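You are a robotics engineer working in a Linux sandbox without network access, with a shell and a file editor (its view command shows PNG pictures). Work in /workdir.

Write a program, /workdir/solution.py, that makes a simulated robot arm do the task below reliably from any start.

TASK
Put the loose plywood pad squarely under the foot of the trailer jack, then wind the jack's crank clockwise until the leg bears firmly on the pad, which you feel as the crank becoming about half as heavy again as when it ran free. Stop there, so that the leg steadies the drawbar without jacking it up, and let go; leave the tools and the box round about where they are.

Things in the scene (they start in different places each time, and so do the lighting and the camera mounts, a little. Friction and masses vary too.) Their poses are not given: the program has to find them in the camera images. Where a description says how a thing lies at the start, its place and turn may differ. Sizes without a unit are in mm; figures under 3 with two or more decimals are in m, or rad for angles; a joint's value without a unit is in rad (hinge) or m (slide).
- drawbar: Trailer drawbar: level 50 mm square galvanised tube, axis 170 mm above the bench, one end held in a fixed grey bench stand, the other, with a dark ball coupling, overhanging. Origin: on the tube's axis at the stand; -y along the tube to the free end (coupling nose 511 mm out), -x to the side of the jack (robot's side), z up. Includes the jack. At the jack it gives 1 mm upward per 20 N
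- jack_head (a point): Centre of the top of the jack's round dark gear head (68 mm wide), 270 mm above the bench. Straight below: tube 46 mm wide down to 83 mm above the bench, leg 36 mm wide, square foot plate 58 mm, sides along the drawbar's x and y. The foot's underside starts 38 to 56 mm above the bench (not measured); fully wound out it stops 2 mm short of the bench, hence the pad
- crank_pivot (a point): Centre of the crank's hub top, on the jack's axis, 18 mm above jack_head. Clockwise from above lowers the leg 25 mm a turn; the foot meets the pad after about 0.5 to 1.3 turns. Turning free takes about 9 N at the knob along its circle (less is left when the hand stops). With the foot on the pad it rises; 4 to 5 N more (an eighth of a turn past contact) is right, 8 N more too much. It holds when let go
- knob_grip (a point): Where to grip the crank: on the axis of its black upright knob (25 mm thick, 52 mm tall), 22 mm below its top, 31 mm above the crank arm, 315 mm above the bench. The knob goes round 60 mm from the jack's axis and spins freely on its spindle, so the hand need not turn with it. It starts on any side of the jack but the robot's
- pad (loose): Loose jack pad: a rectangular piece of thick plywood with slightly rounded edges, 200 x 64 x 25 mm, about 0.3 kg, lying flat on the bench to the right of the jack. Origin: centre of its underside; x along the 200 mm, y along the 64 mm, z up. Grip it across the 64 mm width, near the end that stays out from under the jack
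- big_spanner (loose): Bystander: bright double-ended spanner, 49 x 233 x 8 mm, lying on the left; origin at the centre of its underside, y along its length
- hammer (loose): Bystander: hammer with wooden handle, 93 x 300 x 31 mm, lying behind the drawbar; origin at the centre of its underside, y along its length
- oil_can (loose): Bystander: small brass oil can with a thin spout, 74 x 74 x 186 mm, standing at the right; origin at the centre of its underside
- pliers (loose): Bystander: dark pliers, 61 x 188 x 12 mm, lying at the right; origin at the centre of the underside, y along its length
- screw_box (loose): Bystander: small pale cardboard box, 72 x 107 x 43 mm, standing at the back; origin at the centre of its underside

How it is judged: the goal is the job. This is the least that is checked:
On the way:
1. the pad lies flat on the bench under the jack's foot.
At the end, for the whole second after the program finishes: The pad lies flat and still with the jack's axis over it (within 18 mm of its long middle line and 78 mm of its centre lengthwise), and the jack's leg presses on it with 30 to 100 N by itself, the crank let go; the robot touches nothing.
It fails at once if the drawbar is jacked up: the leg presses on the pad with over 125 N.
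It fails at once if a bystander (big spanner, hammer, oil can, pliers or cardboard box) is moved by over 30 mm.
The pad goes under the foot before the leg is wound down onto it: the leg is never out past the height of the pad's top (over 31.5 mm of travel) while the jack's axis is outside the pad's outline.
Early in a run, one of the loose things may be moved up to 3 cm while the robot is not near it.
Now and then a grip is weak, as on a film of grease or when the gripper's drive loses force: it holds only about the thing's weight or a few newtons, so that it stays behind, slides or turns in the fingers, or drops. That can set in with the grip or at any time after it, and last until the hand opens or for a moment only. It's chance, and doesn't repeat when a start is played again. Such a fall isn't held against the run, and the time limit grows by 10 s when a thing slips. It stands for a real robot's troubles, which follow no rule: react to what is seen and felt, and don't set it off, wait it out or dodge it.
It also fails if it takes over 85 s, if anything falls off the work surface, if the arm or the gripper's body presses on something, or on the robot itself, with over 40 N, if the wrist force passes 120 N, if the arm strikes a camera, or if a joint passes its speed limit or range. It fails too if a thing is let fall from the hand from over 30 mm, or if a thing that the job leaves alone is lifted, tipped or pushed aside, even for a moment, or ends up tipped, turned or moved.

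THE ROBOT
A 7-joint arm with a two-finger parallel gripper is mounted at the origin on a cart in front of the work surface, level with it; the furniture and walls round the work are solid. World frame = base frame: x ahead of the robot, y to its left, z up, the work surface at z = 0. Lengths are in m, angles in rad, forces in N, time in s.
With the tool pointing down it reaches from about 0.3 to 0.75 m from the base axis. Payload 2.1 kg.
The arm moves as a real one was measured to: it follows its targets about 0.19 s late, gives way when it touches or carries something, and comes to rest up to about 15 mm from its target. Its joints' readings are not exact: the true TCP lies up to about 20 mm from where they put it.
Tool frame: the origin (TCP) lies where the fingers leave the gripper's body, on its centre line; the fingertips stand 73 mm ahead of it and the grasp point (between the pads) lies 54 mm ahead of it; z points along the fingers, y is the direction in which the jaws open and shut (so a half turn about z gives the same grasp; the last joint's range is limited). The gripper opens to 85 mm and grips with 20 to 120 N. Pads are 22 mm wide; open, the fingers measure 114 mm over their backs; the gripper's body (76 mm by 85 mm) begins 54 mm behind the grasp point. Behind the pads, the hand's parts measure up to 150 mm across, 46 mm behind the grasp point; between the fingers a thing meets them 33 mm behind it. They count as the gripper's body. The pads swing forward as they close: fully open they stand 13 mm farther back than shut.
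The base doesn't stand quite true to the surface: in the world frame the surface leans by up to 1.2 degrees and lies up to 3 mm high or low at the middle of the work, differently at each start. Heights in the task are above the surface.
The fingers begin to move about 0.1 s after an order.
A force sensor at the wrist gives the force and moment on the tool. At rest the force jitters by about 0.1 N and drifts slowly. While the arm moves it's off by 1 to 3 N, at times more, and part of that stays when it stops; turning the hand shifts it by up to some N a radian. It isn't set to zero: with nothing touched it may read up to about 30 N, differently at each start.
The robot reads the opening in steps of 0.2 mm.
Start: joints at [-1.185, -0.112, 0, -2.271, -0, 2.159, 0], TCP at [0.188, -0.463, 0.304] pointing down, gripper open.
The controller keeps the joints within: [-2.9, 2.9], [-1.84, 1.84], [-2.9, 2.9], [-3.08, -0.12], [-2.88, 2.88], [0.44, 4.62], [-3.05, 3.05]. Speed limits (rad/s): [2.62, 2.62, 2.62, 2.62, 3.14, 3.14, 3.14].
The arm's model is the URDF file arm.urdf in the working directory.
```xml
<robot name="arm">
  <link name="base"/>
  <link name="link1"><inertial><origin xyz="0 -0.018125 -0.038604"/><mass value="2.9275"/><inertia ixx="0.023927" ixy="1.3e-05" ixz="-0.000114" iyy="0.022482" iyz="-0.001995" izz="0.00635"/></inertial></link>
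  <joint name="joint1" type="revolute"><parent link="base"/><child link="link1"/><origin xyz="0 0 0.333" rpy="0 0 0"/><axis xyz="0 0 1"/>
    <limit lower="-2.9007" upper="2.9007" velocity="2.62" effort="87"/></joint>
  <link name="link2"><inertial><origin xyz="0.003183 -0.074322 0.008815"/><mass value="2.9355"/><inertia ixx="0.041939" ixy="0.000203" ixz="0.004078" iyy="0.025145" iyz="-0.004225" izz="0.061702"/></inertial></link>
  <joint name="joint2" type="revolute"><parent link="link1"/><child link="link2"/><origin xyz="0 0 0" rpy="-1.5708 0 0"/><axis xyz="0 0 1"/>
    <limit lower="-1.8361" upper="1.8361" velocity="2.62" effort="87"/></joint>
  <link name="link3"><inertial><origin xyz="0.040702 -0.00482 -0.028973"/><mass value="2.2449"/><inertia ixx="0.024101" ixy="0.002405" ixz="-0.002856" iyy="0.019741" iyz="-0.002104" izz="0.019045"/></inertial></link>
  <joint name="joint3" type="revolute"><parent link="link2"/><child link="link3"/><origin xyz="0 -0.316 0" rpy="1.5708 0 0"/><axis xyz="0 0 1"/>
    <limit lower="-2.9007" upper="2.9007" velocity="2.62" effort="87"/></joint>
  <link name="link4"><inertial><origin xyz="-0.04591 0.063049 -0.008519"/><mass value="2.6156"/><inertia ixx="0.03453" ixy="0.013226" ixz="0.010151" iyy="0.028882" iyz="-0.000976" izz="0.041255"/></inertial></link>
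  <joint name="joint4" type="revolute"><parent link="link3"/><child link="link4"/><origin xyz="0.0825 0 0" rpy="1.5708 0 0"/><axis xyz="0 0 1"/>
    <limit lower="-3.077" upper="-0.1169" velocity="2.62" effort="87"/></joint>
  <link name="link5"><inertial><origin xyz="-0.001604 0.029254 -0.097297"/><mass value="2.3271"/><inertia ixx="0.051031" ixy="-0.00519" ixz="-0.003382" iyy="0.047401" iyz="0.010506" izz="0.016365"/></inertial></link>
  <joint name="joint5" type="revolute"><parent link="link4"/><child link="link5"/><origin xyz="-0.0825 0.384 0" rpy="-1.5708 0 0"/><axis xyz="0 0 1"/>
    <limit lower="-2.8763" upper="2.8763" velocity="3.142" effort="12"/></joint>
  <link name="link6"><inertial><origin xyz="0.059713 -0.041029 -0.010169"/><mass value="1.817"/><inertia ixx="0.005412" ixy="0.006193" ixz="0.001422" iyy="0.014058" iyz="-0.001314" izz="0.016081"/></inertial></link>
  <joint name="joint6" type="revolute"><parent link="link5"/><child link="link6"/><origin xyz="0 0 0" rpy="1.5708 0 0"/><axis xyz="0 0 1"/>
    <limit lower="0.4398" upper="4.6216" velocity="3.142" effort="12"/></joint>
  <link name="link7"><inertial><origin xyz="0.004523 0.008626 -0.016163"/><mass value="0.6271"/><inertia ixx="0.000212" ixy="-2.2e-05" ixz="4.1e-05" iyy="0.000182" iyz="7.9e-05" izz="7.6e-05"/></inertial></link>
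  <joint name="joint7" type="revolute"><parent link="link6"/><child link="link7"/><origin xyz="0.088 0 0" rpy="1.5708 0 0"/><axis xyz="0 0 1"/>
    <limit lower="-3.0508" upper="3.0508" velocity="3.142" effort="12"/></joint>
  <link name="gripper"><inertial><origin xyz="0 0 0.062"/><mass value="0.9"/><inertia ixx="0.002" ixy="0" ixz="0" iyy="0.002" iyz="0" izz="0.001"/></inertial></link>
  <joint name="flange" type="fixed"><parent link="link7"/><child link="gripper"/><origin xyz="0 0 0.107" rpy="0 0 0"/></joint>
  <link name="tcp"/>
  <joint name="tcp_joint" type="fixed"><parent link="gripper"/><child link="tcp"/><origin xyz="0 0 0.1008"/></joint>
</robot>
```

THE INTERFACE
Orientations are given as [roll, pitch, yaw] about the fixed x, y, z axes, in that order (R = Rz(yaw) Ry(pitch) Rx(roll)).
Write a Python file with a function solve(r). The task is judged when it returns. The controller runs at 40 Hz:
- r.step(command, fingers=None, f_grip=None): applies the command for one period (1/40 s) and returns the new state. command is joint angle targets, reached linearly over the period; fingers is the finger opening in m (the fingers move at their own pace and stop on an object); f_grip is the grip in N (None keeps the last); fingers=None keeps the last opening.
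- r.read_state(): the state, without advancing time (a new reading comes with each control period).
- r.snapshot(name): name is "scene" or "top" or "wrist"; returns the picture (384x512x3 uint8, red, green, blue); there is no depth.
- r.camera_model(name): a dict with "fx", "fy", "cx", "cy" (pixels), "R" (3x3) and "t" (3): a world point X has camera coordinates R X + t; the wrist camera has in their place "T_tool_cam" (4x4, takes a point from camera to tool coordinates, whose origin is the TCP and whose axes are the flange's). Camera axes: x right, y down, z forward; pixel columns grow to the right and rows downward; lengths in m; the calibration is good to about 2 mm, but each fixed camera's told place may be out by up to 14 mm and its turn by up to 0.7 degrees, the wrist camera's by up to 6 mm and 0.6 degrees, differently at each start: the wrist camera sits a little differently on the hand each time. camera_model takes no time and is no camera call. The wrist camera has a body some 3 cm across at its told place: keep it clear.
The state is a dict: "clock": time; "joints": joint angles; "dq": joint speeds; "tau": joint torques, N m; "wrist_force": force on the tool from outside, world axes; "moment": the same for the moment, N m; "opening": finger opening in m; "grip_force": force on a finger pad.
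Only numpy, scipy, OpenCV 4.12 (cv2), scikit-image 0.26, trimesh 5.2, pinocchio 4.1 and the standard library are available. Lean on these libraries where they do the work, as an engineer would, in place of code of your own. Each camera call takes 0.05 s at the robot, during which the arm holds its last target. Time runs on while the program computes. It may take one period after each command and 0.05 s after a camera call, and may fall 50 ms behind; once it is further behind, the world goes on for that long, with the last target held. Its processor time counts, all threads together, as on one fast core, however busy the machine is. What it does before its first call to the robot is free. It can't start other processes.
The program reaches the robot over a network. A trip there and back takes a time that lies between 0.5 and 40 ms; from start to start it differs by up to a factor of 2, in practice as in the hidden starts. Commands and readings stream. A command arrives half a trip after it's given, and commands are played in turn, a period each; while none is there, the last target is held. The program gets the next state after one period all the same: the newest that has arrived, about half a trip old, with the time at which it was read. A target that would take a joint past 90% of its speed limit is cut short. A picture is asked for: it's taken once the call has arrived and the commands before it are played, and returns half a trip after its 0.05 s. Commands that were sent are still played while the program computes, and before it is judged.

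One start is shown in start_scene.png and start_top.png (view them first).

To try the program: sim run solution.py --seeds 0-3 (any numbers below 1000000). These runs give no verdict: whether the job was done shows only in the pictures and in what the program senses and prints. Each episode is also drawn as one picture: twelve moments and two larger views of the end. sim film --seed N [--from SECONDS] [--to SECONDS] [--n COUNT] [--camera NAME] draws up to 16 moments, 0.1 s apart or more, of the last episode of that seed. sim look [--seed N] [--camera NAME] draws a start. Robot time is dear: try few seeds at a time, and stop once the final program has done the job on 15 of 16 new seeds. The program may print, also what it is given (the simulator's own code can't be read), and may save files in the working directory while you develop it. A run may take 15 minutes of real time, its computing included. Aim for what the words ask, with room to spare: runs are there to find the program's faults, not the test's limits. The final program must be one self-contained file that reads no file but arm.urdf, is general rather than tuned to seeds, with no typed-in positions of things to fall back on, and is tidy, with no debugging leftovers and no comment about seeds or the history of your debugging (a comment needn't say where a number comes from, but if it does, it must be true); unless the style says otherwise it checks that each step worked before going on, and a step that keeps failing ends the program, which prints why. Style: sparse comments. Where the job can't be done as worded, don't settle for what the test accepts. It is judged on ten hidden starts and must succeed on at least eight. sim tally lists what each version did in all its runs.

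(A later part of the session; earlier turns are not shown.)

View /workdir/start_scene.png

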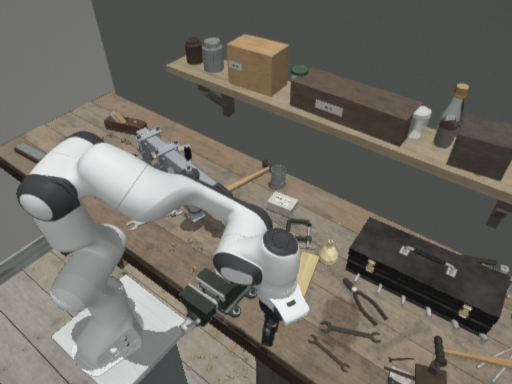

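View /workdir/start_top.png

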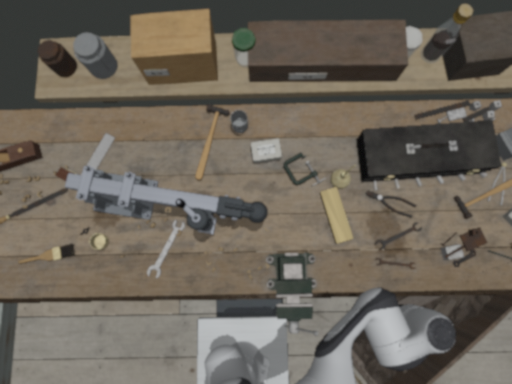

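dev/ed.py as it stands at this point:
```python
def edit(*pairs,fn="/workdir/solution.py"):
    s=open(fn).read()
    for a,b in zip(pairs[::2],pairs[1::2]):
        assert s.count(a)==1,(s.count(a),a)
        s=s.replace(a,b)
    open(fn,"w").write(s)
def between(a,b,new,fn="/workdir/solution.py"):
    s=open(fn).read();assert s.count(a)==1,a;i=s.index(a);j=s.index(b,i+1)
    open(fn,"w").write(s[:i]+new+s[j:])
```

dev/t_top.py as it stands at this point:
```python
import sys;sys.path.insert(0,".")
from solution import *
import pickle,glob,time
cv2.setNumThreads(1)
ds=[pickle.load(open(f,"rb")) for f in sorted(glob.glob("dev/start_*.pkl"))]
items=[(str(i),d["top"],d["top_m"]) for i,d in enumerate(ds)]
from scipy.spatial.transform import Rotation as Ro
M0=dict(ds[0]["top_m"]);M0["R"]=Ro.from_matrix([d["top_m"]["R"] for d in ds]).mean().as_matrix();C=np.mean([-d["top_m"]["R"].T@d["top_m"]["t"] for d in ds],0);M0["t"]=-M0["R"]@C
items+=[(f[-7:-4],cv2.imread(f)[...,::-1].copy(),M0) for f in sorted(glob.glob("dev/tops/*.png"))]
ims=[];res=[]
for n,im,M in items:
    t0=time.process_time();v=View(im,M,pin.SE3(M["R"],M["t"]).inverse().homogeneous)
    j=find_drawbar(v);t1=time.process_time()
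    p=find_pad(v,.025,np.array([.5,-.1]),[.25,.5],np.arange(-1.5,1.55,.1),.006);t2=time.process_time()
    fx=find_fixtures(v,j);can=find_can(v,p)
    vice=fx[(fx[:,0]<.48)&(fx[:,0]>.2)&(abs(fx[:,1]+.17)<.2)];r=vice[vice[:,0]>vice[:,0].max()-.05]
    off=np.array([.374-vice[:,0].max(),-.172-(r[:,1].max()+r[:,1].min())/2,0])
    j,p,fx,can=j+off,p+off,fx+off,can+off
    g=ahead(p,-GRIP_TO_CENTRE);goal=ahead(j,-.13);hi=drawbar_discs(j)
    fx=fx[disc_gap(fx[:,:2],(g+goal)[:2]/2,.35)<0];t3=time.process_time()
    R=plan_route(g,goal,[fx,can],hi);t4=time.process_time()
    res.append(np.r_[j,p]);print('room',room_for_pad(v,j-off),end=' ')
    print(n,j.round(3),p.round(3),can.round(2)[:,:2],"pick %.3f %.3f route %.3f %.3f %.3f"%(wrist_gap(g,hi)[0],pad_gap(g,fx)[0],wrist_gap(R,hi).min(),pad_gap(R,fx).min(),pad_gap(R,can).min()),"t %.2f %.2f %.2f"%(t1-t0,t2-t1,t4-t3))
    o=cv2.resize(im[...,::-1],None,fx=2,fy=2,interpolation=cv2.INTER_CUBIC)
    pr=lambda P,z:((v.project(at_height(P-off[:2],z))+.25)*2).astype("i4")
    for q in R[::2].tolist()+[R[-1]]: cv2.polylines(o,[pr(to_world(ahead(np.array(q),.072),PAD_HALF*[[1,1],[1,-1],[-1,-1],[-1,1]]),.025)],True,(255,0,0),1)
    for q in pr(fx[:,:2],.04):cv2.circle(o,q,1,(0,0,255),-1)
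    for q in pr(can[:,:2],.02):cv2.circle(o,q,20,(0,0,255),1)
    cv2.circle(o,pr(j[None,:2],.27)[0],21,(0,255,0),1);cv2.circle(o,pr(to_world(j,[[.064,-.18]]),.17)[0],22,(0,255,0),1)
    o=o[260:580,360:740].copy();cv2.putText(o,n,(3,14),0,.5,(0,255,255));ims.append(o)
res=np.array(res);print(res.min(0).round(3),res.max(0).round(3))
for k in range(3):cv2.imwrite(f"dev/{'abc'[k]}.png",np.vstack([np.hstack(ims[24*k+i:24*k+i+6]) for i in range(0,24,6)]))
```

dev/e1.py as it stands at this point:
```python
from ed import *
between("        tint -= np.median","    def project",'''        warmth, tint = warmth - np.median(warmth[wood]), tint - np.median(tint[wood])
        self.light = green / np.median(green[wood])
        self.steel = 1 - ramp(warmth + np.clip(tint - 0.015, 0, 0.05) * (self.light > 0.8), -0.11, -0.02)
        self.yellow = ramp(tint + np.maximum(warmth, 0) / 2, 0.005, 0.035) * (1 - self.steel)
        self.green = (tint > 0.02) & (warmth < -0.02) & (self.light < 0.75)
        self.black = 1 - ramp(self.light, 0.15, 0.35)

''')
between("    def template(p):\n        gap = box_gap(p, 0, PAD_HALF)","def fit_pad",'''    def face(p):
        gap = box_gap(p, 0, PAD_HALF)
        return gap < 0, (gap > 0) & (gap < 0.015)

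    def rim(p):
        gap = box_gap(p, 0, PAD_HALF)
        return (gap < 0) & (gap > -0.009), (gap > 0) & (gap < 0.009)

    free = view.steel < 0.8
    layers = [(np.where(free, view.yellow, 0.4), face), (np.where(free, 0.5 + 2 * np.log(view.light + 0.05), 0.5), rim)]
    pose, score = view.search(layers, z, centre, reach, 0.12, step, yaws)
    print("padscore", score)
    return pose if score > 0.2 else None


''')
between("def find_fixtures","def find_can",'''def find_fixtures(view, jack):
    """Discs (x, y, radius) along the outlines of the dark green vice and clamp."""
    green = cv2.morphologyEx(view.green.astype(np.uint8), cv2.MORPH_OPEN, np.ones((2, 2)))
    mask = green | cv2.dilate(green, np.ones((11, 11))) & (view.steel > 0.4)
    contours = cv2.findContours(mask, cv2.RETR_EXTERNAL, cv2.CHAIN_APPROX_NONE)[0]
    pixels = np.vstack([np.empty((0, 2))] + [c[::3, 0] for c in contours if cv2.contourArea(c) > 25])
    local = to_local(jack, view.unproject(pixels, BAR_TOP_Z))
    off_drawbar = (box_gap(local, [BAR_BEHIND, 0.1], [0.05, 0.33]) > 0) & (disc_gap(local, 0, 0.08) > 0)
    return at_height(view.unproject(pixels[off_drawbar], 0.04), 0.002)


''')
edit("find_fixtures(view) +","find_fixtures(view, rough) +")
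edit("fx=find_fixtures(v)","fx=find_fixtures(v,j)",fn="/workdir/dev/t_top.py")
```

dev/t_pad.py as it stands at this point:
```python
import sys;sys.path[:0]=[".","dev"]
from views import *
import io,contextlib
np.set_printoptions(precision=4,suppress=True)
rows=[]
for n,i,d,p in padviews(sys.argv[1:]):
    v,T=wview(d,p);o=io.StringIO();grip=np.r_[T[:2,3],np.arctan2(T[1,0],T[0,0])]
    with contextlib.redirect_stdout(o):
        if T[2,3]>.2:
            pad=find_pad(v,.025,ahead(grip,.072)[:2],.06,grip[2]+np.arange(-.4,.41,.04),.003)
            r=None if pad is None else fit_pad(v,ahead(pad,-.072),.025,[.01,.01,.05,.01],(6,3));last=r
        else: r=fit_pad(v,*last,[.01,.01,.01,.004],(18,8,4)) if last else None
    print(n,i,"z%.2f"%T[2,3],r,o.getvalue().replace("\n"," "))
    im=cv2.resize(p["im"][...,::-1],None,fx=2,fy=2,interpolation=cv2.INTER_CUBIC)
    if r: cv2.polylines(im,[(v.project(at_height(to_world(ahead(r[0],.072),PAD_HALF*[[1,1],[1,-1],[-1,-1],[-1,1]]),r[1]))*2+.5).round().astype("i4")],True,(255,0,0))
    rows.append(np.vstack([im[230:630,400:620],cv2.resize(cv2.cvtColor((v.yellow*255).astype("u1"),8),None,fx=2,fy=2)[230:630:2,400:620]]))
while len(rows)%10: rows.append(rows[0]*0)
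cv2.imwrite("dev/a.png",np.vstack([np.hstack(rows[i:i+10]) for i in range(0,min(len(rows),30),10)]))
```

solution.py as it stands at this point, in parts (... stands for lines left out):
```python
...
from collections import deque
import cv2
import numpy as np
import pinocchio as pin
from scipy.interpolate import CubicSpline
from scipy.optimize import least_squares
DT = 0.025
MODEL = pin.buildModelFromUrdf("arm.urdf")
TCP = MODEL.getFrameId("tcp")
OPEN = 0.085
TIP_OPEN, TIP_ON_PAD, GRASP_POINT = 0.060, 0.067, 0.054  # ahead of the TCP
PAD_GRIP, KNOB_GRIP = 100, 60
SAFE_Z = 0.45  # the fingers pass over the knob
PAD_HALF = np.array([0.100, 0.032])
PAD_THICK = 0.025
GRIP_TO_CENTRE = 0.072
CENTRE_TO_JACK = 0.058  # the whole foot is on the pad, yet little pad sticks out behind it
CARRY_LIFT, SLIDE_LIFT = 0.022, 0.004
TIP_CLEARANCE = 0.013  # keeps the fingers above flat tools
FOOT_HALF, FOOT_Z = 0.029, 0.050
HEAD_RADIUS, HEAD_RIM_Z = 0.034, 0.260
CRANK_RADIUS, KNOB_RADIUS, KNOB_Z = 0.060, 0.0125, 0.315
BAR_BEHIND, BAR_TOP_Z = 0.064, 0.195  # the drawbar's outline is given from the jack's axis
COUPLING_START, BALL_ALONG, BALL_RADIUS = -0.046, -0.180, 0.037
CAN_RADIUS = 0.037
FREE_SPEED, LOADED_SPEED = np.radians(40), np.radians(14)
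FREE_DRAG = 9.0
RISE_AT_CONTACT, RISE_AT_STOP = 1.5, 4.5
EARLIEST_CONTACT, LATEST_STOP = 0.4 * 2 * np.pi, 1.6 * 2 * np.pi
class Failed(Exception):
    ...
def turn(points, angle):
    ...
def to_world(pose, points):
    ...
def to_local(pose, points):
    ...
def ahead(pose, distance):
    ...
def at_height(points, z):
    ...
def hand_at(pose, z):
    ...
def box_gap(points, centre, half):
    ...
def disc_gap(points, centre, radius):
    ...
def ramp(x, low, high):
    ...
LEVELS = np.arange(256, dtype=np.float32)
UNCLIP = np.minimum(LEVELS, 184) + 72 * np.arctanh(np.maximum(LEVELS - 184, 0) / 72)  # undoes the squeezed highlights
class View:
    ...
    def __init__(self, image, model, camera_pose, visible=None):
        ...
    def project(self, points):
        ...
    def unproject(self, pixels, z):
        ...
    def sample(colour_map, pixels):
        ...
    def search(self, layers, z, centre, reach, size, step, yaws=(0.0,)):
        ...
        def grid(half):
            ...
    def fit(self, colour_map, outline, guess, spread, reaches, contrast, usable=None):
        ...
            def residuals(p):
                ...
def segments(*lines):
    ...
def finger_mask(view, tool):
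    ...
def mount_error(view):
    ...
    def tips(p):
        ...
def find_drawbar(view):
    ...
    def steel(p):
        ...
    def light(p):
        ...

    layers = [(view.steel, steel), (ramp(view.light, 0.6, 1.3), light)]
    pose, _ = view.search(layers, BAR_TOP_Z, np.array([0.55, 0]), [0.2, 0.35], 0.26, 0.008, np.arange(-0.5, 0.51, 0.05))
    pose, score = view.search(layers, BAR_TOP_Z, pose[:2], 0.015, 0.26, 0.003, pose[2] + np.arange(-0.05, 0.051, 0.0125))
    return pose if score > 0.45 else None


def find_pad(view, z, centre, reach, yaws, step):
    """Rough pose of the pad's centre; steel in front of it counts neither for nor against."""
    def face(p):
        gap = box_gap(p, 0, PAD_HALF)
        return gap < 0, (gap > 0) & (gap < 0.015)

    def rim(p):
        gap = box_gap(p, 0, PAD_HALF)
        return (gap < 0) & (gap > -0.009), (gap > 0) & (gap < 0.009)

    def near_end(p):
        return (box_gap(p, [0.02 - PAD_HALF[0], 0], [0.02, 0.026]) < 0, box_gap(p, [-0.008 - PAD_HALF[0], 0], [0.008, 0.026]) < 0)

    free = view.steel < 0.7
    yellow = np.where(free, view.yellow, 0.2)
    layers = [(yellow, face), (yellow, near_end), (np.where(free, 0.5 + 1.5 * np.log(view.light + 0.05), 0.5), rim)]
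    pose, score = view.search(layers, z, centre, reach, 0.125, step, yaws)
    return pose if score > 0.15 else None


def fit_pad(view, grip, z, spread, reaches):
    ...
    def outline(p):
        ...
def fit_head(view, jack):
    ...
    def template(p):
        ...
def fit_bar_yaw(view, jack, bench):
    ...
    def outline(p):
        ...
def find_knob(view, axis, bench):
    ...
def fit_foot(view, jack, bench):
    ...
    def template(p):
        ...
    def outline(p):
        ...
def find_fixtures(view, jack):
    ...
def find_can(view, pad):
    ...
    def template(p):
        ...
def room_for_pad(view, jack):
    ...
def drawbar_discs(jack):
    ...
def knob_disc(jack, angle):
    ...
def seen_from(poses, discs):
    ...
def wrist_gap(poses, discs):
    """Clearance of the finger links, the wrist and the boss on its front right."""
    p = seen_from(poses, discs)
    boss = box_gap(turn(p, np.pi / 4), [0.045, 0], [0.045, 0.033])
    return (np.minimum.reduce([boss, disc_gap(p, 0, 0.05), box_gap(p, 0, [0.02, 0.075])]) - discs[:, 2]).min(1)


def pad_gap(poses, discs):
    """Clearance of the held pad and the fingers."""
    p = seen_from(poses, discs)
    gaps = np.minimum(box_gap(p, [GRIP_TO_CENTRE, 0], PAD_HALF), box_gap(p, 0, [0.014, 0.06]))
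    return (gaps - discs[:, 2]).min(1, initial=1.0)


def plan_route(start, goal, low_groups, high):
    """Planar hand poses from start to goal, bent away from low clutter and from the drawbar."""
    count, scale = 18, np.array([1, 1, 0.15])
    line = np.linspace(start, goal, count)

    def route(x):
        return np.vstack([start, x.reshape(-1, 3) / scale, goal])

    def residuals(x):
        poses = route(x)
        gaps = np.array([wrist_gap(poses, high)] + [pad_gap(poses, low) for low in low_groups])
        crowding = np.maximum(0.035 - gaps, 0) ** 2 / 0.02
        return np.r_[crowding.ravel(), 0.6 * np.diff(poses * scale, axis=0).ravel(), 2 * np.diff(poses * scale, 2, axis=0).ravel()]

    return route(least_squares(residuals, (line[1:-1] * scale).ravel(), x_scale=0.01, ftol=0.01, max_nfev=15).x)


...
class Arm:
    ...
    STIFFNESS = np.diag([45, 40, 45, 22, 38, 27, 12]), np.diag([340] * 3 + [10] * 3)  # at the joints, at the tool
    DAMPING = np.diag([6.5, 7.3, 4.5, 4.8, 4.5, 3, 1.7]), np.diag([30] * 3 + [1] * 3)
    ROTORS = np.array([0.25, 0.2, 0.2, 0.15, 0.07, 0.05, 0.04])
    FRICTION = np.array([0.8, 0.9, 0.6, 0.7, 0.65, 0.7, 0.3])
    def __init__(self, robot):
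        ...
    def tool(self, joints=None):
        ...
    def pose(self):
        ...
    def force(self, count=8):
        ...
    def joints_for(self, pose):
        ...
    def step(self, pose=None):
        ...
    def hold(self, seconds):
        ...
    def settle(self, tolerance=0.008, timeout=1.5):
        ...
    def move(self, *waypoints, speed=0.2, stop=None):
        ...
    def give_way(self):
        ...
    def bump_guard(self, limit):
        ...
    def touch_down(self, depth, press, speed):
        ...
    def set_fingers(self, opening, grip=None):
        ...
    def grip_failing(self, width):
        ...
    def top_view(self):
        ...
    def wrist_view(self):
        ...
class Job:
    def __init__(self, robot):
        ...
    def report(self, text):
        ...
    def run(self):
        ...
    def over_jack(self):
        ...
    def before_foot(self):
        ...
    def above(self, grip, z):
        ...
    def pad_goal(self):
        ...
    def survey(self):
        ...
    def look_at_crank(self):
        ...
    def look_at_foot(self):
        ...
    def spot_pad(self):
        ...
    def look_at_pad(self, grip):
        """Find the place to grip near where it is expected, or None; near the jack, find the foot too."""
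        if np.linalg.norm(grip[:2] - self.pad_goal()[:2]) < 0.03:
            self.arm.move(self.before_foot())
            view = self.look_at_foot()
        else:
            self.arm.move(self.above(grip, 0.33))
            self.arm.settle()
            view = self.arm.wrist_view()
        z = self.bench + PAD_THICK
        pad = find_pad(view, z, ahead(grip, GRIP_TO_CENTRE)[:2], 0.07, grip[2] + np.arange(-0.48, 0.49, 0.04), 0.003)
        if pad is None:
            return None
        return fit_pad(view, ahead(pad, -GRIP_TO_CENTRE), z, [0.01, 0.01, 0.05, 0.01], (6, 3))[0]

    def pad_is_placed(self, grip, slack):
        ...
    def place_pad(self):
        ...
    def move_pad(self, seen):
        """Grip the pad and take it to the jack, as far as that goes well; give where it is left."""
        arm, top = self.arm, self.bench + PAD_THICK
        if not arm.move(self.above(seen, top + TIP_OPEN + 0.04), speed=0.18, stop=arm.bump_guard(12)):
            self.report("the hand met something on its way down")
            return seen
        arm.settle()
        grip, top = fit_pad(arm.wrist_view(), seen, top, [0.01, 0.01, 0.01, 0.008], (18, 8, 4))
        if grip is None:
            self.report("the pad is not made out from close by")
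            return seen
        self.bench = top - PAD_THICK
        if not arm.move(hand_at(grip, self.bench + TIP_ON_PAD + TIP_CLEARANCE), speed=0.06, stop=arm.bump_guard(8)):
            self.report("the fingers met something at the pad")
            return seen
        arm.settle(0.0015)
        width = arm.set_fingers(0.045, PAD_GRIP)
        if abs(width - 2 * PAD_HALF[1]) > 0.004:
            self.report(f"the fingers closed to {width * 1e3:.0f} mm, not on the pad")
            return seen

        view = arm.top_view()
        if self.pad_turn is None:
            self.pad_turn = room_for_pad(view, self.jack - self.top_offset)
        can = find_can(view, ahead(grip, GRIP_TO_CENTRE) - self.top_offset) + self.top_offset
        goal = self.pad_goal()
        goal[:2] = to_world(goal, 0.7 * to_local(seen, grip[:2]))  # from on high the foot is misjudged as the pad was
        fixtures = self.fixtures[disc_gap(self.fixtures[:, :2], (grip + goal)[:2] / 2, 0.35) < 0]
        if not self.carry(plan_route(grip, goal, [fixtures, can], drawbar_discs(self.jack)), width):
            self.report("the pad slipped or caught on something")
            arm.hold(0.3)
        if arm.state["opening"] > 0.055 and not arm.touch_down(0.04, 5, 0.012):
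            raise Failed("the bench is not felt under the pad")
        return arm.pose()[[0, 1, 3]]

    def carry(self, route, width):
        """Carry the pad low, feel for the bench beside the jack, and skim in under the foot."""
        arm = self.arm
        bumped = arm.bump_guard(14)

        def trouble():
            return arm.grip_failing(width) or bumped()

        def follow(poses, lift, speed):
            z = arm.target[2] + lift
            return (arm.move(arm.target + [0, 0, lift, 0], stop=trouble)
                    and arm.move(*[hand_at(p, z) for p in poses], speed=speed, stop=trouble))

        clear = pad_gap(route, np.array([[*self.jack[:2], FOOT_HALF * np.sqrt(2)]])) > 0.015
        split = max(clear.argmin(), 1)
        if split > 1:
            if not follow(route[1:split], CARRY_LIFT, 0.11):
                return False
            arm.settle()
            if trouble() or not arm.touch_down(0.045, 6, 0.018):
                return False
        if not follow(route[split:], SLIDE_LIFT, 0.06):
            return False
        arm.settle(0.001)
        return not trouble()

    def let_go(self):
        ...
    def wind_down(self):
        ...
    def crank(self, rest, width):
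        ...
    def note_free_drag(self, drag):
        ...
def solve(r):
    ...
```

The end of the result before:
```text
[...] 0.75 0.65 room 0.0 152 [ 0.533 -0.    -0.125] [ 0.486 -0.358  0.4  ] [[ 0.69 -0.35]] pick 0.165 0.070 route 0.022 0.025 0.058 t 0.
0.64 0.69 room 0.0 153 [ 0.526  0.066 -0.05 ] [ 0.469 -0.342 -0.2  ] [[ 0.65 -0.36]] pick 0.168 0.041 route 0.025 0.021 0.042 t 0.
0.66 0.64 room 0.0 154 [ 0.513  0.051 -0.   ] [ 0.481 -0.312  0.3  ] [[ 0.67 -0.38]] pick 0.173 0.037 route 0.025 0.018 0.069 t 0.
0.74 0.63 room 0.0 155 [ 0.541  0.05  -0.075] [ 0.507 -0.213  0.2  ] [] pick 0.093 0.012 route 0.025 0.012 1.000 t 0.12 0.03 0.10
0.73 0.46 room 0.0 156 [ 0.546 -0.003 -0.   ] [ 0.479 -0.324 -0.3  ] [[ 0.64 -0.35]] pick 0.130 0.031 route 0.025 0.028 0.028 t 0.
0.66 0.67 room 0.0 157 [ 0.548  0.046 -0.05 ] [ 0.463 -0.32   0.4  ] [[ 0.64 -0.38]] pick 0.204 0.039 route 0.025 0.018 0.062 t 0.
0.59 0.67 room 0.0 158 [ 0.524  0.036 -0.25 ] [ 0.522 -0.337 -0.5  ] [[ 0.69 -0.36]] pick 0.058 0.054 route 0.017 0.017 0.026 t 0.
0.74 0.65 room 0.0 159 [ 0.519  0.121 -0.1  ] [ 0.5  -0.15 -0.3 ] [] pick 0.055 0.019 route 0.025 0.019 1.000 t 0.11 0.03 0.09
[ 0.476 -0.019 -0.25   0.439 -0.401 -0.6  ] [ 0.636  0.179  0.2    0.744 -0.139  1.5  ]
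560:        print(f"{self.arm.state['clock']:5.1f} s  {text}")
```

```bash
cd /workdir; cat > dev/e12.py <<'E'
from ed import *
edit("def find_pad(view, z, centre, reach, yaws, step):","def find_pad(view, z, centre, reach, yaws, step, stress_near_end=False):",
"    layers = [(yellow, face), (yellow, near_end), (np.where(free, 0.5 + 1.5 * np.log(view.light + 0.05), 0.5), rim)]\n",
"    layers = [(yellow, face), (np.where(free, 0.5 + 2 * np.log(view.light + 0.05), 0.5), rim)]\n    if stress_near_end:\n        layers.append((yellow, near_end))\n",
"np.arange(-0.48, 0.49, 0.04), 0.003)","np.arange(-0.48, 0.49, 0.04), 0.003, True)",
"def pad_gap(poses, discs):","def pad_gap(poses, discs, inset):",'"""Clearance of the held pad and the fingers."""','"""Clearance of the fingers and the pad, held inset farther in than usual."""',
"box_gap(p, [GRIP_TO_CENTRE, 0], PAD_HALF)","box_gap(p, [GRIP_TO_CENTRE - inset, 0], PAD_HALF)",
"def plan_route(start, goal, low_groups, high):",'''def grip_inset(grip, fixtures):
    """How much farther along the pad to grip, for the open fingers to miss the vice."""
    insets = np.arange(0, 0.061, 0.005)
    p = seen_from([ahead(grip, inset) for inset in insets], fixtures)
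    gaps = (box_gap(p, 0, [0.014, 0.066]) - fixtures[:, 2]).min(1, initial=0.008)
    return insets[gaps.argmax()]


def plan_route(start, goal, low_groups, high, inset):''',"pad_gap(poses, low) for","pad_gap(poses, low, inset) for",
"        arm, top = self.arm, self.bench + PAD_THICK\n        if not arm.move(self.above(seen, top + TIP_OPEN + 0.04), speed","        arm, top = self.arm, self.bench + PAD_THICK\n        inset = grip_inset(seen, self.fixtures)\n        if not arm.move(self.above(ahead(seen, inset), top + TIP_OPEN + 0.04), speed",
"        if not arm.move(hand_at(grip, self.bench + TIP_ON_PAD","        start = ahead(grip, inset)\n        if not arm.move(hand_at(start, self.bench + TIP_ON_PAD",
"        if not self.carry(plan_route(grip, goal, [fixtures, can], drawbar_discs(self.jack)), width):","        route = plan_route(start, goal, [fixtures, can], drawbar_discs(self.jack), inset)\n        if not self.carry(route, inset, width):",
"def carry(self, route, width):","def carry(self, route, inset, width):","FOOT_HALF * np.sqrt(2)]])) >","FOOT_HALF * np.sqrt(2)]]), inset) >",
"        return arm.pose()[[0, 1, 3]]\n","        return ahead(arm.pose()[[0, 1, 3]], -inset)\n")
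edit("R=plan_route(g,goal,[fx,can],hi)","s=grip_inset(g,fx);g=ahead(g,s);R=plan_route(g,goal,[fx,can],hi,s);print('inset %.3f'%s,end=' ')","pad_gap(g,fx)","pad_gap(g,fx,s)","pad_gap(R,fx)","pad_gap(R,fx,s)","pad_gap(R,can)","pad_gap(R,can,s)","np.array(q),.072)","np.array(q),.072-s)",fn="/workdir/dev/t_top.py")
edit("np.arange(-.4,.41,.04),.003)","np.arange(-.4,.41,.04),.003,True)",",(6,3));last=r",",(6,3));last=r=r if r[0] is not None else None","if last else None\n","if last else None\n    if r and r[0] is None: r=None\n",fn="/workdir/dev/t_pad.py")
E
python dev/e12.py; OMP_NUM_THREADS=1 python dev/t_top.py > dev/top.txt; grep -v "inset 0.000" dev/top.txt | cut -c1-135; python dev/t_pad.py 5 3 7 10 102 | cut -c1-100 | sed 's/np.float64//;s/array//'
```

View /workdir/dev/c.png

```text
inset 0.025 room 0.0 110 [ 0.556  0.115 -0.075] [ 0.45  -0.297  0.2  ] [[ 0.63 -0.39]] pick 0.217 0.014 route 0.025 0.014 0.078 t 0.11 
inset 0.015 room 0.0 149 [0.557 0.093 0.05 ] [ 0.455 -0.295  0.2  ] [[ 0.62 -0.38]] pick 0.232 0.010 route 0.025 0.010 0.055 t 0.11 0.0
[ 0.476 -0.019 -0.25   0.439 -0.36  -0.6  ] [ 0.636  0.179  0.2    0.532 -0.139  0.5  ]
5 3 z0.33 (([ 0.4286, -0.2648, -0.6023]), (0.03469772339591837)) 
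5 4 z0.12 (([ 0.4271, -0.2607, -0.5923]), (0.026327874867297783)) 
5 5 z0.30 (([ 0.442 ,  0.0801, -0.1051]), (0.03642971763421846)) 
5 6 z0.12 (([ 0.4382,  0.083 , -0.0983]), (0.03228354468984207)) 
5 7 z0.30 (([ 0.4416,  0.0837, -0.0987]), (0.03696579972718307)) 
3 3 z0.33 (([ 0.4523, -0.3523,  0.1088]), (0.03233792373180604)) 
3 4 z0.13 (([ 0.4509, -0.3469,  0.1146]), (0.025514768084841977)) 
3 5 z0.28 (([0.4552, 0.074 , 0.0978]), (0.03346277842395366)) 
7 3 z0.33 (([ 0.468 , -0.3028, -0.1971]), (0.026505125385918087)) 
7 4 z0.13 (([ 0.4654, -0.2979, -0.1927]), (0.02640239054782974)) 
7 5 z0.28 (([ 0.4451,  0.1088, -0.0127]), (0.03469518560708269)) 
10 3 z0.33 (([ 0.4369, -0.2864, -0.0169]), (0.03652140551018616)) 
10 4 z0.14 (([ 0.4359, -0.2811, -0.0085]), (0.03308673305951468)) 
10 5 z0.28 (([ 0.4001,  0.0199, -0.0801]), (0.03956506557655223)) 
10 6 z0.14 (([ 0.3981,  0.023 , -0.0728]), (0.035709608879447845)) 
10 7 z0.28 (([ 0.3999,  0.0231, -0.0733]), (0.03874077977555029)) 
102 3 z0.33 (([ 0.4442, -0.3126,  0.4299]), (0.016861272650549656)) 
102 4 z0.14 (([ 0.4433, -0.308 ,  0.432 ]), (0.022851476045211698)) 
102 5 z0.28 (([ 0.3687,  0.0543, -0.0102]), (0.029544133645983742))
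```

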